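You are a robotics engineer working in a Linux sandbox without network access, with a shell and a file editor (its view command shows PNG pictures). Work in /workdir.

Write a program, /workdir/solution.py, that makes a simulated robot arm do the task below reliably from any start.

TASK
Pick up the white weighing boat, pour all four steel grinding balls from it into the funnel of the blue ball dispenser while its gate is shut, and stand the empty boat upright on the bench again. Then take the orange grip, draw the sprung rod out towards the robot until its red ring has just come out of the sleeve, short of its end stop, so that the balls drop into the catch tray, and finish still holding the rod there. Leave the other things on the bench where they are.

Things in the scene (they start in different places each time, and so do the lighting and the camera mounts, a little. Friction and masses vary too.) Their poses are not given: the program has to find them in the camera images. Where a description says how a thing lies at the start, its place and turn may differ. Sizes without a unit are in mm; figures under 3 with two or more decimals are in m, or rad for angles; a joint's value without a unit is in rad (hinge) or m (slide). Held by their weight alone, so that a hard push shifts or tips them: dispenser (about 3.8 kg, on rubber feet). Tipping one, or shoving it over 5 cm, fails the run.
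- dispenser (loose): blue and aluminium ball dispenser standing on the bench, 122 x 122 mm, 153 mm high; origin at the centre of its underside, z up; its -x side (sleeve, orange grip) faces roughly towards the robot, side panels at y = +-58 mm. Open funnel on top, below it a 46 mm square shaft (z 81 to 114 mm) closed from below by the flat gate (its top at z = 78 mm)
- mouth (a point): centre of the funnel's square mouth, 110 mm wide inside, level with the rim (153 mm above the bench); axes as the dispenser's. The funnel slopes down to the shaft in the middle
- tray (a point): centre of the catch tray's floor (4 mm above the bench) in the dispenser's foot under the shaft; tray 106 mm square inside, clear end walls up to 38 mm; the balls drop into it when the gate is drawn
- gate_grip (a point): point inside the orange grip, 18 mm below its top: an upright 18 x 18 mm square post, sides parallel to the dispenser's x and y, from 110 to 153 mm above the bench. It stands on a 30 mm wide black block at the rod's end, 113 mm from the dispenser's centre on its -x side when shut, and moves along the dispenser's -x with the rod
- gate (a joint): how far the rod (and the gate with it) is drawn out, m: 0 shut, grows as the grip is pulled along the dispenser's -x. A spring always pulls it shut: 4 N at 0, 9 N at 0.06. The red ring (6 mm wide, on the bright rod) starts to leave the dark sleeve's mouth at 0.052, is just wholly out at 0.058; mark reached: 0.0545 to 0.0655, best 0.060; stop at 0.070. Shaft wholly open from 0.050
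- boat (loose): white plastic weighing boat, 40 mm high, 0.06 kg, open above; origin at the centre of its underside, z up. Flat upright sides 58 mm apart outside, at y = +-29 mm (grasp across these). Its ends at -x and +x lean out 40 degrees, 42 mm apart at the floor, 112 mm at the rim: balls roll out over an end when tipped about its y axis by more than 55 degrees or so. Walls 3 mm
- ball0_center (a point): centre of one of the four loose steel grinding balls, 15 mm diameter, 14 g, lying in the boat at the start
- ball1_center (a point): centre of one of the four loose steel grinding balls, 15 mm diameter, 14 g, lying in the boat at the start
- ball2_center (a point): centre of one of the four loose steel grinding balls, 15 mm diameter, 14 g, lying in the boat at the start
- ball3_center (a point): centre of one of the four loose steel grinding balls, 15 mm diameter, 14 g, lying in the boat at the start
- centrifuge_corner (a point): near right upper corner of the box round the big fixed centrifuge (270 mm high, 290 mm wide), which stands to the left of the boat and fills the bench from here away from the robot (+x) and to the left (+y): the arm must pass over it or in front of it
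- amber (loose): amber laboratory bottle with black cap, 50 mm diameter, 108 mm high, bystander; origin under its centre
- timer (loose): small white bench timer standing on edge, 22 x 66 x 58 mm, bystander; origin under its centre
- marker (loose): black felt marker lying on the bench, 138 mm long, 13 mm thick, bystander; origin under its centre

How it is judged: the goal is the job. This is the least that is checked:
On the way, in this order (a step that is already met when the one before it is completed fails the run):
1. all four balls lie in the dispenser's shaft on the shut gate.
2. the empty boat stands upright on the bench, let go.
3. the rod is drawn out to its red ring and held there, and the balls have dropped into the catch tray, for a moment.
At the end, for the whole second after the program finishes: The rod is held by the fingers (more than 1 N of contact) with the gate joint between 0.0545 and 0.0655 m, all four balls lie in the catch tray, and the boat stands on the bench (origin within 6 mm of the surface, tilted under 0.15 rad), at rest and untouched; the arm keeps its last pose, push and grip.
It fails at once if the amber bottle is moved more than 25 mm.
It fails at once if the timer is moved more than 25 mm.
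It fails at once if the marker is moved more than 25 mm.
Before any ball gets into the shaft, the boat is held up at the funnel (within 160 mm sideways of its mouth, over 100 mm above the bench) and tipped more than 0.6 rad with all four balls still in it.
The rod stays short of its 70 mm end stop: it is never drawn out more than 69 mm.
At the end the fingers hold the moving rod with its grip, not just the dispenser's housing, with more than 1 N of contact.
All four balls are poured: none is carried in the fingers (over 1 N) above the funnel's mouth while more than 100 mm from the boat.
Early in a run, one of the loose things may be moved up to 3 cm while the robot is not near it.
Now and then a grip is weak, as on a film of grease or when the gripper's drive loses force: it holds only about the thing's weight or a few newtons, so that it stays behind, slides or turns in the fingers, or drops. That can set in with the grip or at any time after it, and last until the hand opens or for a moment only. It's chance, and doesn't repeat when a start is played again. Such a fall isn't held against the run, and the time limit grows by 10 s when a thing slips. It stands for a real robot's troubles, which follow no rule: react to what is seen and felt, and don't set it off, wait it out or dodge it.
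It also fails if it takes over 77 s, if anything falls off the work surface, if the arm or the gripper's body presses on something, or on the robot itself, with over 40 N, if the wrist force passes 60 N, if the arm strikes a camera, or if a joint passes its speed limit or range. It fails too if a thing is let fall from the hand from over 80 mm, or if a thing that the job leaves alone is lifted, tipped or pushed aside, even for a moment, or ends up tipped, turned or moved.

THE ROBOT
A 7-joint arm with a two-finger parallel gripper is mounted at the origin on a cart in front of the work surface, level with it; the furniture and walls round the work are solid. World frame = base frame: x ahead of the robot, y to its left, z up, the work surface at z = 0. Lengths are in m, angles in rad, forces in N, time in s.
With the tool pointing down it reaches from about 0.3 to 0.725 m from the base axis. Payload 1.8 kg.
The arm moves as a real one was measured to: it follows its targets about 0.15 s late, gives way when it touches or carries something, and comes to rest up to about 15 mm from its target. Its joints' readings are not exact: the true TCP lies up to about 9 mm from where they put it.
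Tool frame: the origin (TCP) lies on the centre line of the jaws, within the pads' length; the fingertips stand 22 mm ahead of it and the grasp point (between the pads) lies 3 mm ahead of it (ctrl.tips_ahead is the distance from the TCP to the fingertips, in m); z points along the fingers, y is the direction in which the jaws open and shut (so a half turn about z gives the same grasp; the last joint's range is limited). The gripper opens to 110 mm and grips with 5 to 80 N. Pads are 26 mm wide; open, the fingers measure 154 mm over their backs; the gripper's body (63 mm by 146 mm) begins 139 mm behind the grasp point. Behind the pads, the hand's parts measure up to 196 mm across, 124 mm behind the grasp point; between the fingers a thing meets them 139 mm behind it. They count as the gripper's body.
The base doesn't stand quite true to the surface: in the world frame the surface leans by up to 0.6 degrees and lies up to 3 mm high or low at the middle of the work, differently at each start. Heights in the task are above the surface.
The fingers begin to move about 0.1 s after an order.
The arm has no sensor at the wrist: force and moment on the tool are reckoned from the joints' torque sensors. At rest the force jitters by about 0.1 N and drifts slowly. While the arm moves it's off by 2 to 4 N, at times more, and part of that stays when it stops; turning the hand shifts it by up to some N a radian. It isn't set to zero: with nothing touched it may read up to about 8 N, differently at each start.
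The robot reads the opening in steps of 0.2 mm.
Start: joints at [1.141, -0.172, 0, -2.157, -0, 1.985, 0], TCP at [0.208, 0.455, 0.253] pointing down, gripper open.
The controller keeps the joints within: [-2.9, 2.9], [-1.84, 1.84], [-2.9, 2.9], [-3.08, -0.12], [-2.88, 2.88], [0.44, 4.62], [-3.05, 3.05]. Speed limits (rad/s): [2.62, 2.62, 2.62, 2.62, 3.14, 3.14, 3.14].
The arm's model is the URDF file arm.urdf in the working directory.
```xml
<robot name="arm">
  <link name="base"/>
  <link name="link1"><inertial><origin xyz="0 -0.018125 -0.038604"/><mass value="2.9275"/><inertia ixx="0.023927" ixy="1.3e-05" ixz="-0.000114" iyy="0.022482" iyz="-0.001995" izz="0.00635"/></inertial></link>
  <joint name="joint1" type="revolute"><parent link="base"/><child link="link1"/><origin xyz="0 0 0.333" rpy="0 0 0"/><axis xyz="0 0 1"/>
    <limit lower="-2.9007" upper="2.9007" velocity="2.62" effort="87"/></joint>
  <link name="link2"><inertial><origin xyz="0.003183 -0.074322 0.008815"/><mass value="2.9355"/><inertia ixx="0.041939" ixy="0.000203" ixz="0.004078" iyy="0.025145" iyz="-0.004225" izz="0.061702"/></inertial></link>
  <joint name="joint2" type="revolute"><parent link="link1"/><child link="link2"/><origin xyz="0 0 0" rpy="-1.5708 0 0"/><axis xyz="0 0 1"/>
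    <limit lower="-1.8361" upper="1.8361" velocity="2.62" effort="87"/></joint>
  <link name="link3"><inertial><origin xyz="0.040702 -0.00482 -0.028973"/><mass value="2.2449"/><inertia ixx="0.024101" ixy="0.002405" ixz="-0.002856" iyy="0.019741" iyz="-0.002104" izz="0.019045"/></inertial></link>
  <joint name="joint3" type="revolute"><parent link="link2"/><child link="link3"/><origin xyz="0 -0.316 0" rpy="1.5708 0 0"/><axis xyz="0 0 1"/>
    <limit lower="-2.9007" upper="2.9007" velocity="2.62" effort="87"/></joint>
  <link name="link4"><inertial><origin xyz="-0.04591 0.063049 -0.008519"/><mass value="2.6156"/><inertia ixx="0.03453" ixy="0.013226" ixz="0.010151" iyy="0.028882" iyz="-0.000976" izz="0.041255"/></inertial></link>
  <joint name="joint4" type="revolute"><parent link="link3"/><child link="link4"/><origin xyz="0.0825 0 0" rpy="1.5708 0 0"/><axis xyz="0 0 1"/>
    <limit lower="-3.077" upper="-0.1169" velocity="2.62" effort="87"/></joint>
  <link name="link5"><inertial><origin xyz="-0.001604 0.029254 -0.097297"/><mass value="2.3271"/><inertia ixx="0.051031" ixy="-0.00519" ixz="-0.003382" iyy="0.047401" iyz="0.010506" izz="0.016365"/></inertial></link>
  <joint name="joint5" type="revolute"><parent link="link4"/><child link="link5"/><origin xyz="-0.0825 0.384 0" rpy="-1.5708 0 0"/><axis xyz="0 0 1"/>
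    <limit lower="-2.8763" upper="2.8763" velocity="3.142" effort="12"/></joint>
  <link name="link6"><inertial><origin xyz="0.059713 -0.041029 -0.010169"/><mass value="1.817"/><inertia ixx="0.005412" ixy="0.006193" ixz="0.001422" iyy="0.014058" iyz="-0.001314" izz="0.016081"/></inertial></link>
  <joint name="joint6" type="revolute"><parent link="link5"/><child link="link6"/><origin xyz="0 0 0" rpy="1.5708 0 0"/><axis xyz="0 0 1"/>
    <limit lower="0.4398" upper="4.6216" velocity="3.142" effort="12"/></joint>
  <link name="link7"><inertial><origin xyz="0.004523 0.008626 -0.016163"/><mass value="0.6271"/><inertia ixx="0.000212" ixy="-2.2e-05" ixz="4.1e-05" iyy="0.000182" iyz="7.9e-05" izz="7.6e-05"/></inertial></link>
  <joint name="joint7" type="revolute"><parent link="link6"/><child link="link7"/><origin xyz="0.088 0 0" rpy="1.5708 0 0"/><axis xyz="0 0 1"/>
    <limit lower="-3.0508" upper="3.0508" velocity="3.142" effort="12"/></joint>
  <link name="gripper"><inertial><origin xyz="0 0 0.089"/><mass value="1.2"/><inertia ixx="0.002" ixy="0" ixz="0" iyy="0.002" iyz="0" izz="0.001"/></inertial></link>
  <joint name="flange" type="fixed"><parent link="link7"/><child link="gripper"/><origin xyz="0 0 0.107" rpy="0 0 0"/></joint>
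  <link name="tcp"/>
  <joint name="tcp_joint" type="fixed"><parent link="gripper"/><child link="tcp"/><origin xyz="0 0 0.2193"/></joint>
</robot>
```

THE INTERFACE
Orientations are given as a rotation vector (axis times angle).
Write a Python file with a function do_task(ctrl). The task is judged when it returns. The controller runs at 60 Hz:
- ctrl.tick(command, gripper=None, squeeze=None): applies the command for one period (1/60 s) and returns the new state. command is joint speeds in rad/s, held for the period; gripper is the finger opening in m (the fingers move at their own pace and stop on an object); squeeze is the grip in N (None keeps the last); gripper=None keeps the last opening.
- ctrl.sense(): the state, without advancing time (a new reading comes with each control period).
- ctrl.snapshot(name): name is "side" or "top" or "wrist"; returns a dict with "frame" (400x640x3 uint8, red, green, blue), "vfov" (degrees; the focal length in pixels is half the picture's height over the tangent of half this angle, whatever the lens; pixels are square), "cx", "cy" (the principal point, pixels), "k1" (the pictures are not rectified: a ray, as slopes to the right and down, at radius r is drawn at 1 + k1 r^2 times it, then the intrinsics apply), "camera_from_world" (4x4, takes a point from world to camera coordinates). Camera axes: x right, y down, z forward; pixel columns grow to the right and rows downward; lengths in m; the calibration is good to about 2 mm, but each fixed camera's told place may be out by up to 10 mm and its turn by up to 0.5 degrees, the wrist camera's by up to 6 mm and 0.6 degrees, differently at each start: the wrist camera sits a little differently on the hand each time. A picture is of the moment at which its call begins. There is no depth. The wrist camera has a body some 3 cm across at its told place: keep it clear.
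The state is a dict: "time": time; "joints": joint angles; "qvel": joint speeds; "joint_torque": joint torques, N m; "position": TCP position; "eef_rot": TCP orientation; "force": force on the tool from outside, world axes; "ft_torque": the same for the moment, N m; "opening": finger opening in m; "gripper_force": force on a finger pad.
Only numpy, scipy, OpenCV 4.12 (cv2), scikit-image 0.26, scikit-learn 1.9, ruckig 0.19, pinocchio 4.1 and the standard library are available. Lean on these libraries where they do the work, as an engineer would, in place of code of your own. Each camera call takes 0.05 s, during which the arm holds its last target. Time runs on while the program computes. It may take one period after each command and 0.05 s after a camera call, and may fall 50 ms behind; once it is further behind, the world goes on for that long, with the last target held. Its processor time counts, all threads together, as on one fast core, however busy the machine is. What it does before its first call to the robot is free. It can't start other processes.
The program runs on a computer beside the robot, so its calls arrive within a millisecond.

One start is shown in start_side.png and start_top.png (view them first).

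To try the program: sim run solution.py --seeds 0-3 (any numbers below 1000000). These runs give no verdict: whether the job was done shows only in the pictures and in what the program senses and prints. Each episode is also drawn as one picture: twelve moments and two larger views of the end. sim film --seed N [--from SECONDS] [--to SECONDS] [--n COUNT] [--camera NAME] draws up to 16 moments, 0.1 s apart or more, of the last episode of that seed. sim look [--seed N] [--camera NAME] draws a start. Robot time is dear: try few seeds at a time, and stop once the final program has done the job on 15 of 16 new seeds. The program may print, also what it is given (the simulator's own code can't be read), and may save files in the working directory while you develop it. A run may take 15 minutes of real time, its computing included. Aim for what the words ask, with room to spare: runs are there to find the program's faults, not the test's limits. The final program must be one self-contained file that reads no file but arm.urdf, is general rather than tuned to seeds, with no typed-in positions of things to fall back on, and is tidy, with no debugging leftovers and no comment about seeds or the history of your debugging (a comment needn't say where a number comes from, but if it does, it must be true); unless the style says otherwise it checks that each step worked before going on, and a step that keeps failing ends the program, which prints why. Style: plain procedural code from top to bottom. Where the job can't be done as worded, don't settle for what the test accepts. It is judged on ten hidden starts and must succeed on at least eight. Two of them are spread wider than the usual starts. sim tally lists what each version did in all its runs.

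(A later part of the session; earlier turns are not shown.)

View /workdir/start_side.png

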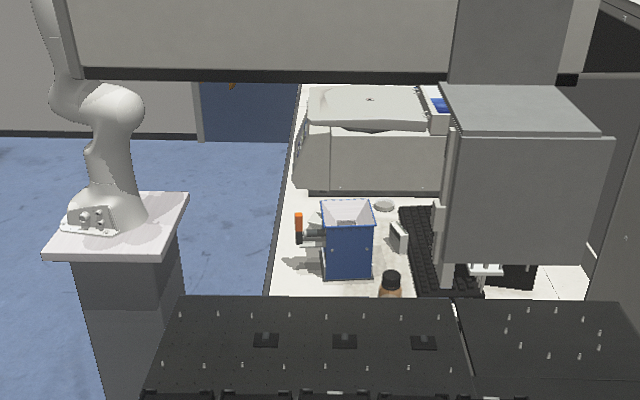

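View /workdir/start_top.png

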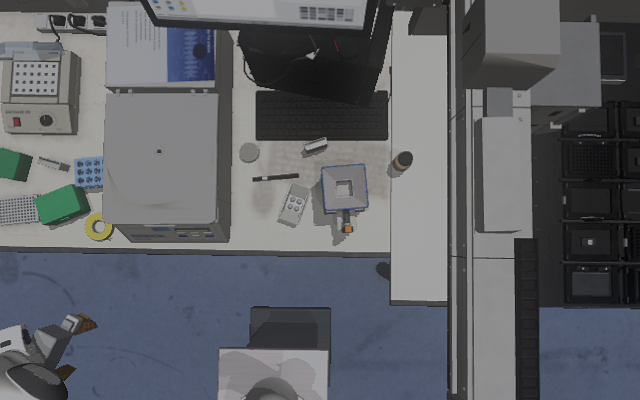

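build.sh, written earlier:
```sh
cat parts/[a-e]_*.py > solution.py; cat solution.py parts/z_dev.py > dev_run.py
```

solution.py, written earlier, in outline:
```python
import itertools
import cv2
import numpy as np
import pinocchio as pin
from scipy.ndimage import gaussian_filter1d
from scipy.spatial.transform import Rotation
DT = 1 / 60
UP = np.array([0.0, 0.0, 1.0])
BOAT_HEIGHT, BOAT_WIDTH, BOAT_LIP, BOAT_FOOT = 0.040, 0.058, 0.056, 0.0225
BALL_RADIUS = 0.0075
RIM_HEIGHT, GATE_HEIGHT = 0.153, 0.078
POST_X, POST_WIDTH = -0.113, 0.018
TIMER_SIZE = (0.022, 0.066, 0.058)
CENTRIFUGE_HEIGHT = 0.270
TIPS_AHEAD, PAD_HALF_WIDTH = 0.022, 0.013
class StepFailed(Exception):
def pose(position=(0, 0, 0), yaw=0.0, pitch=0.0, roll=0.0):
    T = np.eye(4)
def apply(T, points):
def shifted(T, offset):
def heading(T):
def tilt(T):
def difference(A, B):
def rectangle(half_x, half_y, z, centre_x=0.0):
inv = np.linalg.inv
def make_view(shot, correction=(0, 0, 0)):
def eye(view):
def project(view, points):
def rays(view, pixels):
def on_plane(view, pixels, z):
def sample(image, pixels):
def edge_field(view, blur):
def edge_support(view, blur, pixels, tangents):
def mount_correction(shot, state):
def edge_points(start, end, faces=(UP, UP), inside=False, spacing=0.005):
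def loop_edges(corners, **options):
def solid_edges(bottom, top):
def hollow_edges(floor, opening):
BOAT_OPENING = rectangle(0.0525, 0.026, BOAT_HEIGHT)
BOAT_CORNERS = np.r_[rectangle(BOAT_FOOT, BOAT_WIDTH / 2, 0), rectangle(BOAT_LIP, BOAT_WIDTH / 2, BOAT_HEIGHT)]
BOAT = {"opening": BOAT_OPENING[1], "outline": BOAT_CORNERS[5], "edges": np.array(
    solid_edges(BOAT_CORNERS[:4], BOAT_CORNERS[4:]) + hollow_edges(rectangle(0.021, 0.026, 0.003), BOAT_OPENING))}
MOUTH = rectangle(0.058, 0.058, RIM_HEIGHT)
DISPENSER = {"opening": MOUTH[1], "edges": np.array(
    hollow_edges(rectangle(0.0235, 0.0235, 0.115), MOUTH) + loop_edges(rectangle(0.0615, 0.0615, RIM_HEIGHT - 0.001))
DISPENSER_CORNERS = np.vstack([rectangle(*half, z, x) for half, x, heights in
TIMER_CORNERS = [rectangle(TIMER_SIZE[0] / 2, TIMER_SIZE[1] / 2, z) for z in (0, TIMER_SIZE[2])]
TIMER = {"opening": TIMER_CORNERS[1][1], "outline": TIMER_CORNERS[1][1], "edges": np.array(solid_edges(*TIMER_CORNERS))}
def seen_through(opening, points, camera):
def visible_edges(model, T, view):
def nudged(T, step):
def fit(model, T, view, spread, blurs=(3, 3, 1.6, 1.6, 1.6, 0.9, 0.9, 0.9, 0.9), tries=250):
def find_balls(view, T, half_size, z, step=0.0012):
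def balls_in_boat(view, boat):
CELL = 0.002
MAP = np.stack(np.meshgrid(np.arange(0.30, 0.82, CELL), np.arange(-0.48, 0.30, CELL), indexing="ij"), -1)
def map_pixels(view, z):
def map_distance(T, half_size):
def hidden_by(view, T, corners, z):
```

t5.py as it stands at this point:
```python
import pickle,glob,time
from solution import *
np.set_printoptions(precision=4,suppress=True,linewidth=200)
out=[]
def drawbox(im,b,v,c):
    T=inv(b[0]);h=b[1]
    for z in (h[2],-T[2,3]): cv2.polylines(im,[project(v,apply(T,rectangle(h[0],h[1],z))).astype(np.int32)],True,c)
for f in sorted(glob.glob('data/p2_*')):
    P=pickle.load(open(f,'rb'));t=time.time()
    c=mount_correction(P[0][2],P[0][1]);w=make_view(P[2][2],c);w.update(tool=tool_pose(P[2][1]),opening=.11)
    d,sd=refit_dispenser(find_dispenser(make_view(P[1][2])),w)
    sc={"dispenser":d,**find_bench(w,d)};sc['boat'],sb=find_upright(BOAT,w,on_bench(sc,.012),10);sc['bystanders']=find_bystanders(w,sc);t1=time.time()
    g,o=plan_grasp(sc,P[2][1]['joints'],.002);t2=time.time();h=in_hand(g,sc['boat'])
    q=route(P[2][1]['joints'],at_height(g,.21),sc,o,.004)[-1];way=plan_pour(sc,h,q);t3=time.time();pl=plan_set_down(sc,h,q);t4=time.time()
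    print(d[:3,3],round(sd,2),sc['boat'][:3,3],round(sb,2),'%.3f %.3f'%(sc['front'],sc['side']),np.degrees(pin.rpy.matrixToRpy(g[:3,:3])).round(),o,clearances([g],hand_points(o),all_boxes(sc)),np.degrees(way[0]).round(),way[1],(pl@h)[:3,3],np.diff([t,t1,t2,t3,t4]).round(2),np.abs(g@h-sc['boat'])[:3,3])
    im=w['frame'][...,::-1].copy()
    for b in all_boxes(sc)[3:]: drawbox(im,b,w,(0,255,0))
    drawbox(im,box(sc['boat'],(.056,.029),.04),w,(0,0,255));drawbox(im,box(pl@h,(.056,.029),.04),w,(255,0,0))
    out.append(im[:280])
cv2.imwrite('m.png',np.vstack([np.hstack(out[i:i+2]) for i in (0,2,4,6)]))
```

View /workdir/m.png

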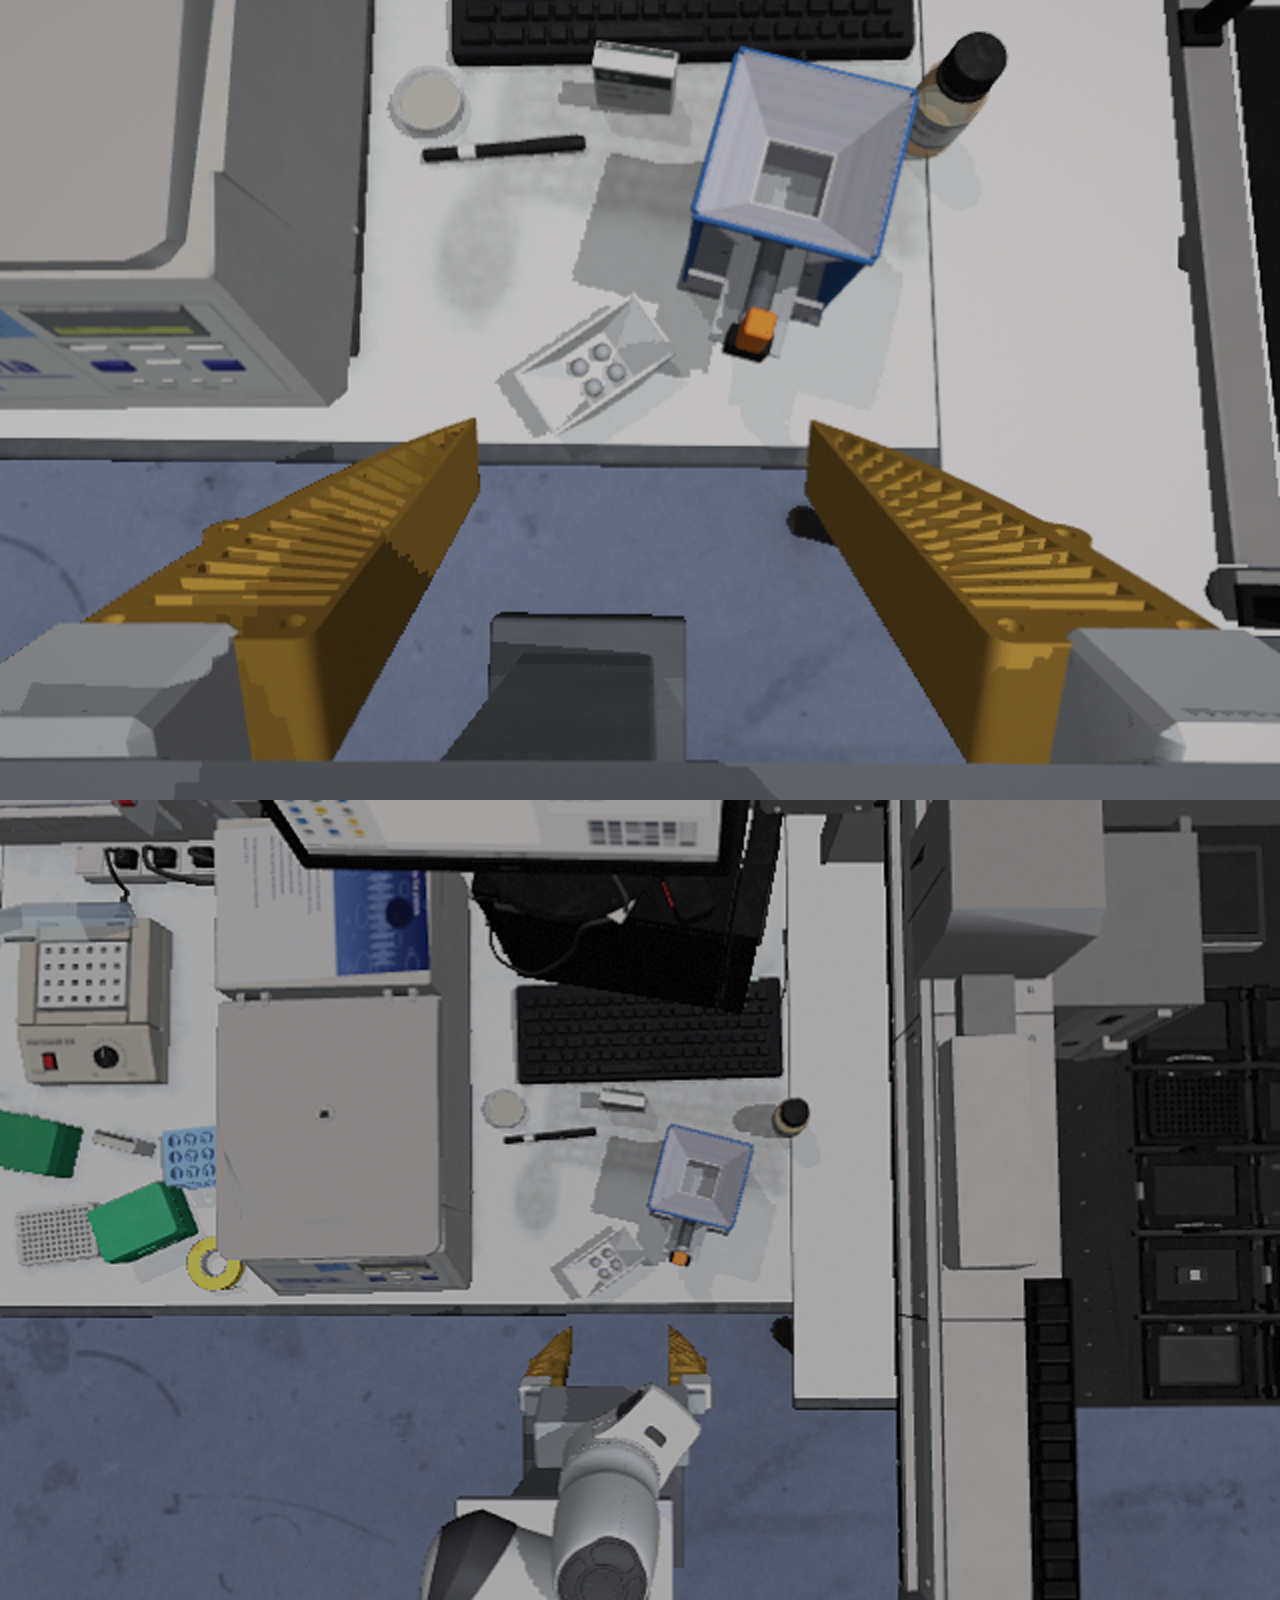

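```bash
cd /workdir; cat > t6.py <<'E'
src=open('t5.py').read().split("    g,o=plan")[0]+"    break\n"
exec(src)
print(sc['front'],sc['side'],sc['boat'][:3,3],d[:3,3],[(inv(b[0])[:3,3],b[1]) for b in sc['bystanders']])
q=P[2][1]['joints'];print(q)
g=sc['boat']@hand_pose((0,0,.03),0,-.3);print(clearances([g],hand_points(.08),all_boxes(sc)))
p=joint_path(q,[at_height(g,.21)]);print(p)
print(path_clearance(p,sc,.08),path_clearance(p[:1],sc,.08));print(in_hand(g,sc['boat']),inv(g)@sc['boat'])
E
python t6.py
```

```text
0.4400000000000001 0.12000000000000055 [ 0.6454 -0.1277 -0.0055] [ 0.4939 -0.3494  0.0015] [(array([ 0.598 , -0.0388, -0.021 ]), array([0.013, 0.035, 0.079])), (array([ 0.6882,  0.015 , -0.043 ]), array([0.0686, 0.0078, 0.057 ])), (array([ 0.7283, -0.325 , -0.043 ]), array([0.0104, 0.0134, 0.057 ]))]
[-0.3076 -0.8094 -0.0315 -2.5482  0.1207  2.1062 -0.3847]
[-0.001]
[[-0.3076 -0.8094 -0.0315 -2.5482  0.1207  2.1062 -0.3847]
 [-0.2985 -0.7527 -0.031  -2.5354  0.1255  2.1436 -0.396 ]
 [-0.2896 -0.6951 -0.031  -2.5196  0.1304  2.179  -0.4078]
 [-0.2808 -0.6368 -0.0313 -2.501   0.1354  2.2121 -0.42  ]
 [-0.2722 -0.5782 -0.0319 -2.4795  0.1405  2.2428 -0.4327]
 [-0.264  -0.5193 -0.0327 -2.4554  0.1459  2.2708 -0.4459]
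 [-0.2561 -0.4604 -0.0337 -2.4285  0.1515  2.2962 -0.4595]
 [-0.2487 -0.4016 -0.0346 -2.3991  0.1573  2.3188 -0.4734]
 [-0.2419 -0.343  -0.0354 -2.3671  0.1633  2.3387 -0.4876]
 [-0.2357 -0.2846 -0.036  -2.3326  0.1694  2.3557 -0.502 ]
 [-0.2303 -0.2266 -0.0362 -2.2957  0.1755  2.3699 -0.5165]
 [-0.2258 -0.1688 -0.0359 -2.2563  0.1814  2.3813 -0.5308]
 [-0.2223 -0.1114 -0.035  -2.2146  0.187   2.3901 -0.5449]
 [-0.2196 -0.0543 -0.0335 -2.1704  0.192   2.3961 -0.5585]
 [-0.2178  0.0026 -0.0315 -2.1238  0.1962  2.3996 -0.5715]
 [-0.2167  0.0594 -0.029  -2.0747  0.1993  2.4005 -0.5836]
 [-0.2162  0.1161 -0.0261 -2.023   0.2013  2.3989 -0.5948]]
0.06298578823698181 0.06298578823698181
[[ 0.9553 -0.      0.2955 -0.0089]
 [ 0.     -1.     -0.      0.    ]
 [ 0.2955  0.     -0.9553  0.0287]
 [ 0.      0.      0.      1.    ]] [[ 0.9553 -0.      0.2955 -0.0089]
 [-0.     -1.      0.     -0.    ]
 [ 0.2955 -0.     -0.9553  0.0287]
 [ 0.      0.      0.      1.    ]]
```

```bash
cd /workdir; cat >> t6.py <<'E'
opts=grasp_options(sc['boat'])
r=np.array([clearances([T],hand_points(o),all_boxes(sc))[0] for T,o,c in opts]);print(np.sort(r)[::-1][:20])
h=in_hand(g,sc['boat']);q=p[-1]
for yaw in range(-165,151,30):
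  for e in (-1,1):
    way=(np.radians(yaw),e);last=pour_pose(sc,h,way,POUR_TILT);wr=apply(last,[0,0,-.33])
    there=route(q,pour_pose(sc,h,way,0),sc,.058);path=None if there is None else joint_path(there[-1],pour_waypoints(sc,h,way,0,POUR_TILT))
    print(yaw,e,np.degrees(np.arccos(-last[2,2])).round(),wr,distances(wr,fixed_boxes(sc)),clearances([last],hand_points(.058),all_boxes(sc)),there is not None,path is not None and (path_clearance(path,sc,.058),path[-1]))
E
python t6.py | tail -24
```

```text
 [ 0.      0.      0.      1.    ]]
[0.0198 0.018  0.018  0.0177 0.0163 0.0163 0.0157 0.0157 0.0149 0.0143 0.0143 0.0142 0.0142 0.014  0.014  0.0139 0.0138 0.0137 0.0137 0.0136]
-165 -1 93.0 [ 0.7743 -0.2742  0.2031] 0.03571325175779605 [0.0332] False False
-165 1 59.0 [ 0.2592 -0.4123  0.3923] 0.1077240812552207 [0.0435] False False
-135 -1 93.0 [ 0.6992 -0.1441  0.2031] 0.11083249918337712 [0.0316] False False
-135 1 59.0 [ 0.3221 -0.5212  0.3923] -0.0012337013701354538 [-0.0195] True (np.float64(-0.06399475777964964), array([-0.9489,  0.3387, -0.0472, -1.8828,  1.029 ,  1.7365,  0.9067]))
-105 -1 93.0 [ 0.5691 -0.069   0.2031] 0.18402026559711995 [0.0419] False False
-105 1 59.0 [ 0.431  -0.5841  0.3923] -0.06414050649918968 [-0.0651] True (np.float64(-0.1260812931764173), array([-0.9529,  0.7127, -0.0053, -1.2668,  0.7616,  1.2683,  0.8291]))
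-75 -1 93.0 [ 0.4188 -0.069   0.2031] 0.18664333517102932 [0.0332] False False
-75 1 59.0 [ 0.5568 -0.5841  0.3923] -0.06414050649918968 [-0.0651] True False
-45 -1 93.0 [ 0.2887 -0.1441  0.2031] 0.30523482733414214 [0.0277] False False
-45 1 59.0 [ 0.6658 -0.5212  0.3923] -0.0012337013701355648 [-0.0195] True False
-15 -1 93.0 [ 0.2136 -0.2742  0.2031] 0.24575013380985578 [0.0286] False False
-15 1 59.0 [ 0.7287 -0.4123  0.3923] 0.08129070689293738 [0.0435] False False
15 -1 93.0 [ 0.2136 -0.4245  0.2031] 0.09551163895869386 [0.0275] False False
15 1 59.0 [ 0.7287 -0.2865  0.3923] 0.08129070689293738 [0.0435] False False
45 -1 93.0 [ 0.2887 -0.5546  0.2031] -0.03459871420875005 [-0.0474] False False
45 1 59.0 [ 0.6658 -0.1775  0.3923] 0.1441975120219916 [0.0435] False False
75 -1 93.0 [ 0.4188 -0.6297  0.2031] -0.10971796163433101 [-0.0932] False False
75 1 59.0 [ 0.5568 -0.1146  0.3923] 0.25315529464734765 [0.0435] False False
105 -1 93.0 [ 0.5691 -0.6297  0.2031] -0.1097179616343309 [-0.0932] False False
105 1 59.0 [ 0.431  -0.1146  0.3923] 0.26084253752958036 [0.0435] False False
135 -1 93.0 [ 0.6992 -0.5546  0.2031] -0.03459871420874994 [-0.0474] False False
135 1 59.0 [ 0.3221 -0.1775  0.3923] 0.22860107404619373 [0.0435] False False
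```

```bash
cd /workdir; sh build.sh; (cat solution.py; cat <<'E'
def do_task(ctrl):
    import pickle
    arm=connect(ctrl);V=[]
    q=joint_path(joints(arm),[hand_pose((.4,0,.4),0,0)])[-1]
    for T in (hand_pose((.42,-.12,.40),-np.pi/2,-1.45),hand_pose((.42,-.12,.62),-np.pi/2,-1.45)):
        q=joint_path(q,[T])[-1]
        follow(arm,np.linspace(joints(arm),q,20),speed=.8)
        V.append(wrist_view(arm));print(q,difference(tool(arm),T))
    V+=[make_view(ctrl.snapshot(n)) for n in('top','side')]
    pickle.dump(V,open('data/beam.pkl','wb'))
E
) > probe4.py; python -c "
from solution import *
q=joint_path(np.array([1.141, -0.172, 0, -2.157, -0, 1.985, 0]),[hand_pose((.4,0,.4),0,0)])[-1]
for T in (hand_pose((.42,-.12,.40),-np.pi/2,-1.45),hand_pose((.42,-.12,.62),-np.pi/2,-1.45)):
    q=joint_path(q,[T])[-1];tool_at(q);print(q,DATA.oMi[6].translation,DATA.oMi[7].translation)
" && sim run probe4.py --seeds 1 && python -c "
from solution import *
import pickle
V=pickle.load(open('data/beam.pkl','rb'))
z=[cv2.resize(v['frame'][...,::-1],None,fx=1.5,fy=1.5) for v in V]
cv2.imwrite('m.png',np.vstack([np.hstack(z[:2]),np.hstack(z[2:])]));print([eye(v) for v in V])"
```

View /workdir/m.png

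```text
[-0.46969929 -0.20045758  0.92693917 -2.32554864 -1.07720675  1.37815868
  2.24382866] [0.35117274 0.19732934 0.49380286] [0.4199811  0.20394242 0.43934484]
[-0.32270775 -0.36675538  0.69269901 -2.00527626 -1.16856591  1.29165432
  1.7561174 ] [0.33350671 0.20196817 0.67541694] [0.4199999  0.20392214 0.65932005]
seed 1: ran (5.58 s)
  peaks (forces smoothed over 0.04 s; joint_speed as a share of its limit): {'wrist_N': 7.19, 'joint_speed': 0.5}
  printed:
    [-0.47013712 -0.20057881  0.92733331 -2.32556098 -1.07713216  1.37827569
      2.24377541] (np.float64(0.0023864926024755326), np.float64(0.024966984142308336))
    [-0.32307167 -0.36686709  0.69295784 -2.00528893 -1.16845783  1.29179232
      1.75606772] (np.float64(0.003858333092245123), np.float64(0.0036580295229280526))
seed 1 drawn, picture: /workdir/pics/film_20_1.png
1 run
[array([0.41594918, 0.06717727, 0.51098843]), array([0.41717921, 0.06704488, 0.73353651]), array([ 0.49785951, -0.15043668,  1.47851497]), array([ 0.57163572, -1.30041335,  0.84183432])]
```

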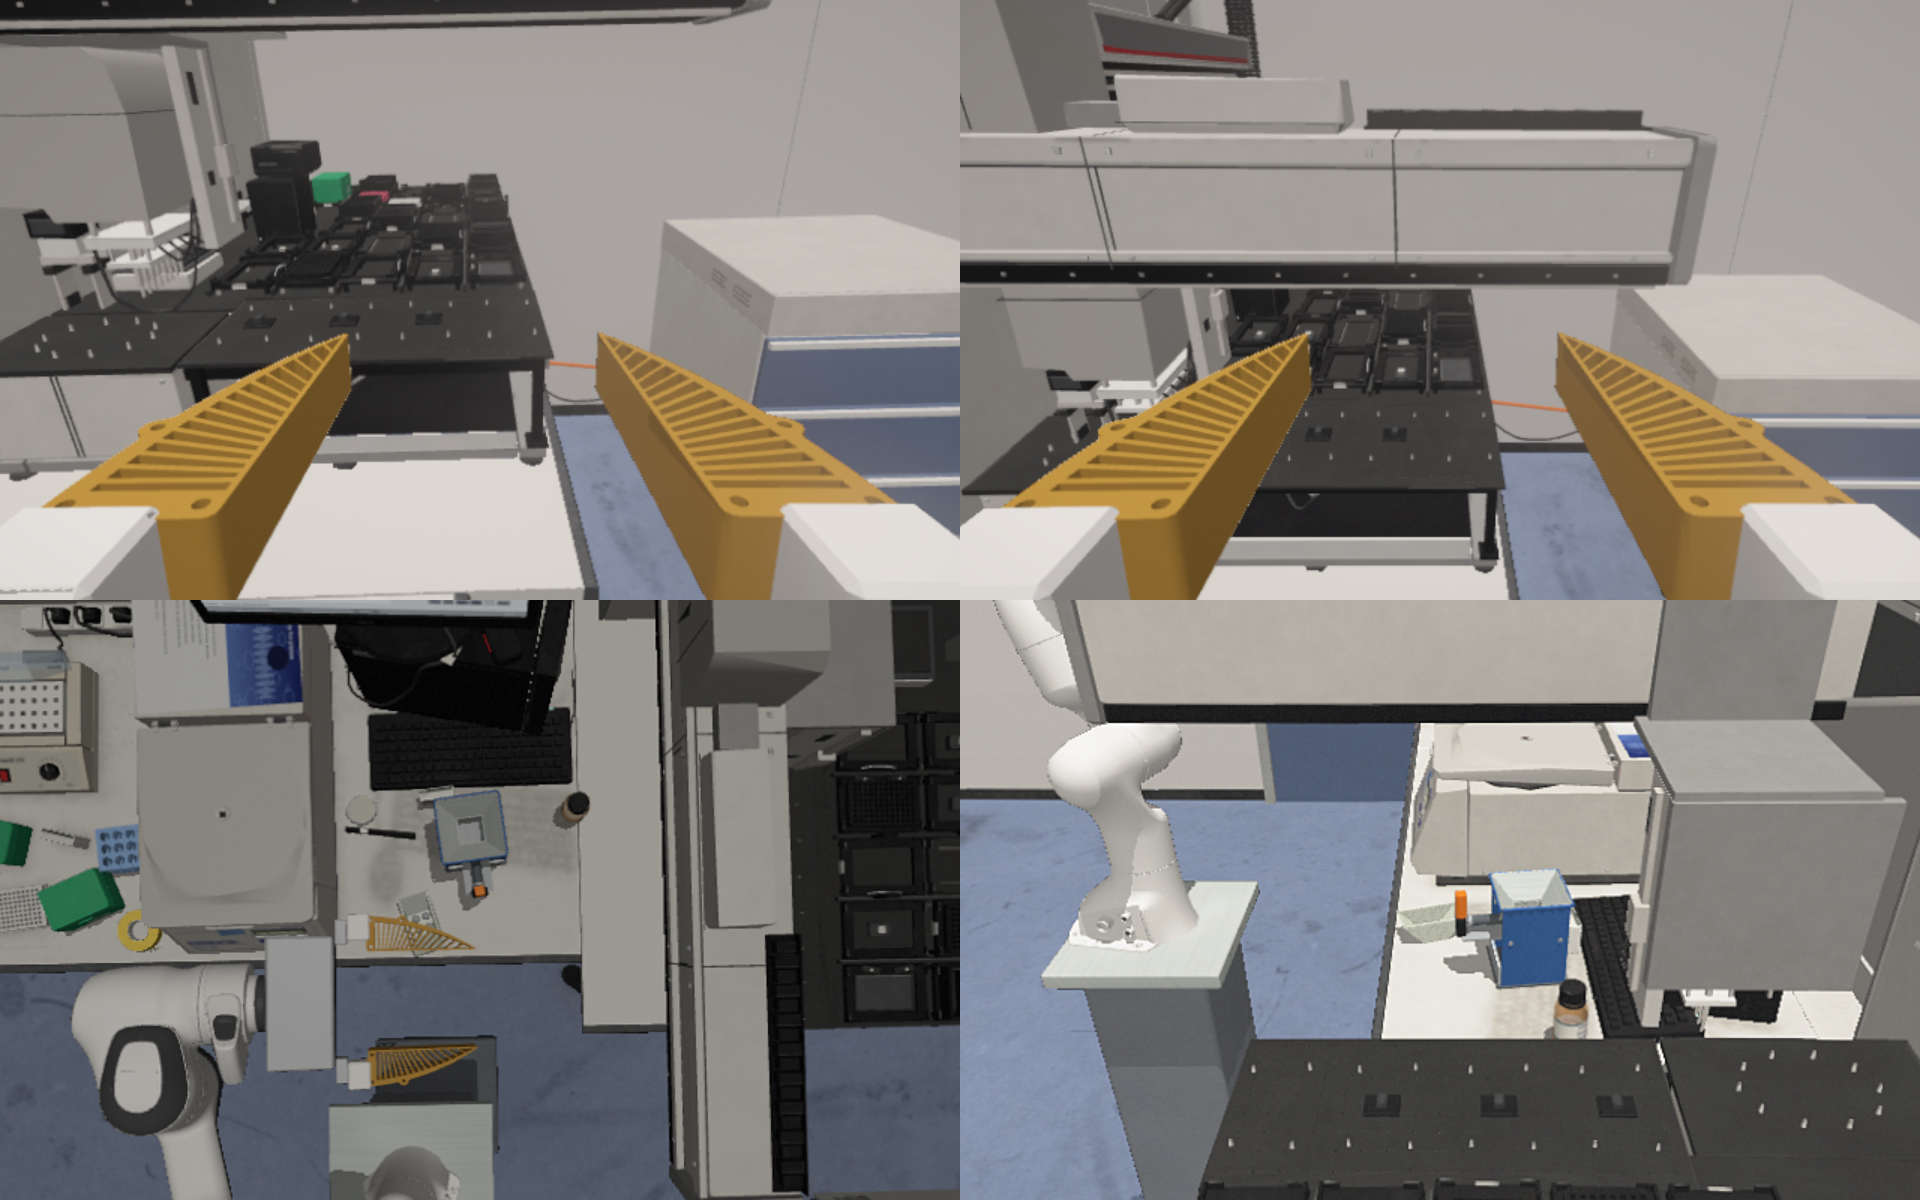

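```bash
cd /workdir; python -c "
from solution import *
import pickle
V=pickle.load(open('data/beam.pkl','rb'))
def r(i,u,v):
    d=rays(V[i],[u/1.5,v/1.5])@V[i]['from_world'][:3,:3];return eye(V[i])[1:],d[1:]
def X(a,b):
    t=np.linalg.solve(np.c_[a[1],-b[1]],b[0]-a[0]);return a[0]+t[0]*a[1]
print(X(r(1,480,284),r(2,667,350)),X(r(1,480,284),r(0,480,14)),X(r(0,480,28),r(3,400,121)),X(r(1,480,140),r(2,690,350)))
"
```

```text
[-0.36150797  0.57540923] [-0.38564751  0.56650223] [-0.54006243  0.57265872] [-0.3571788   0.69629728]
```

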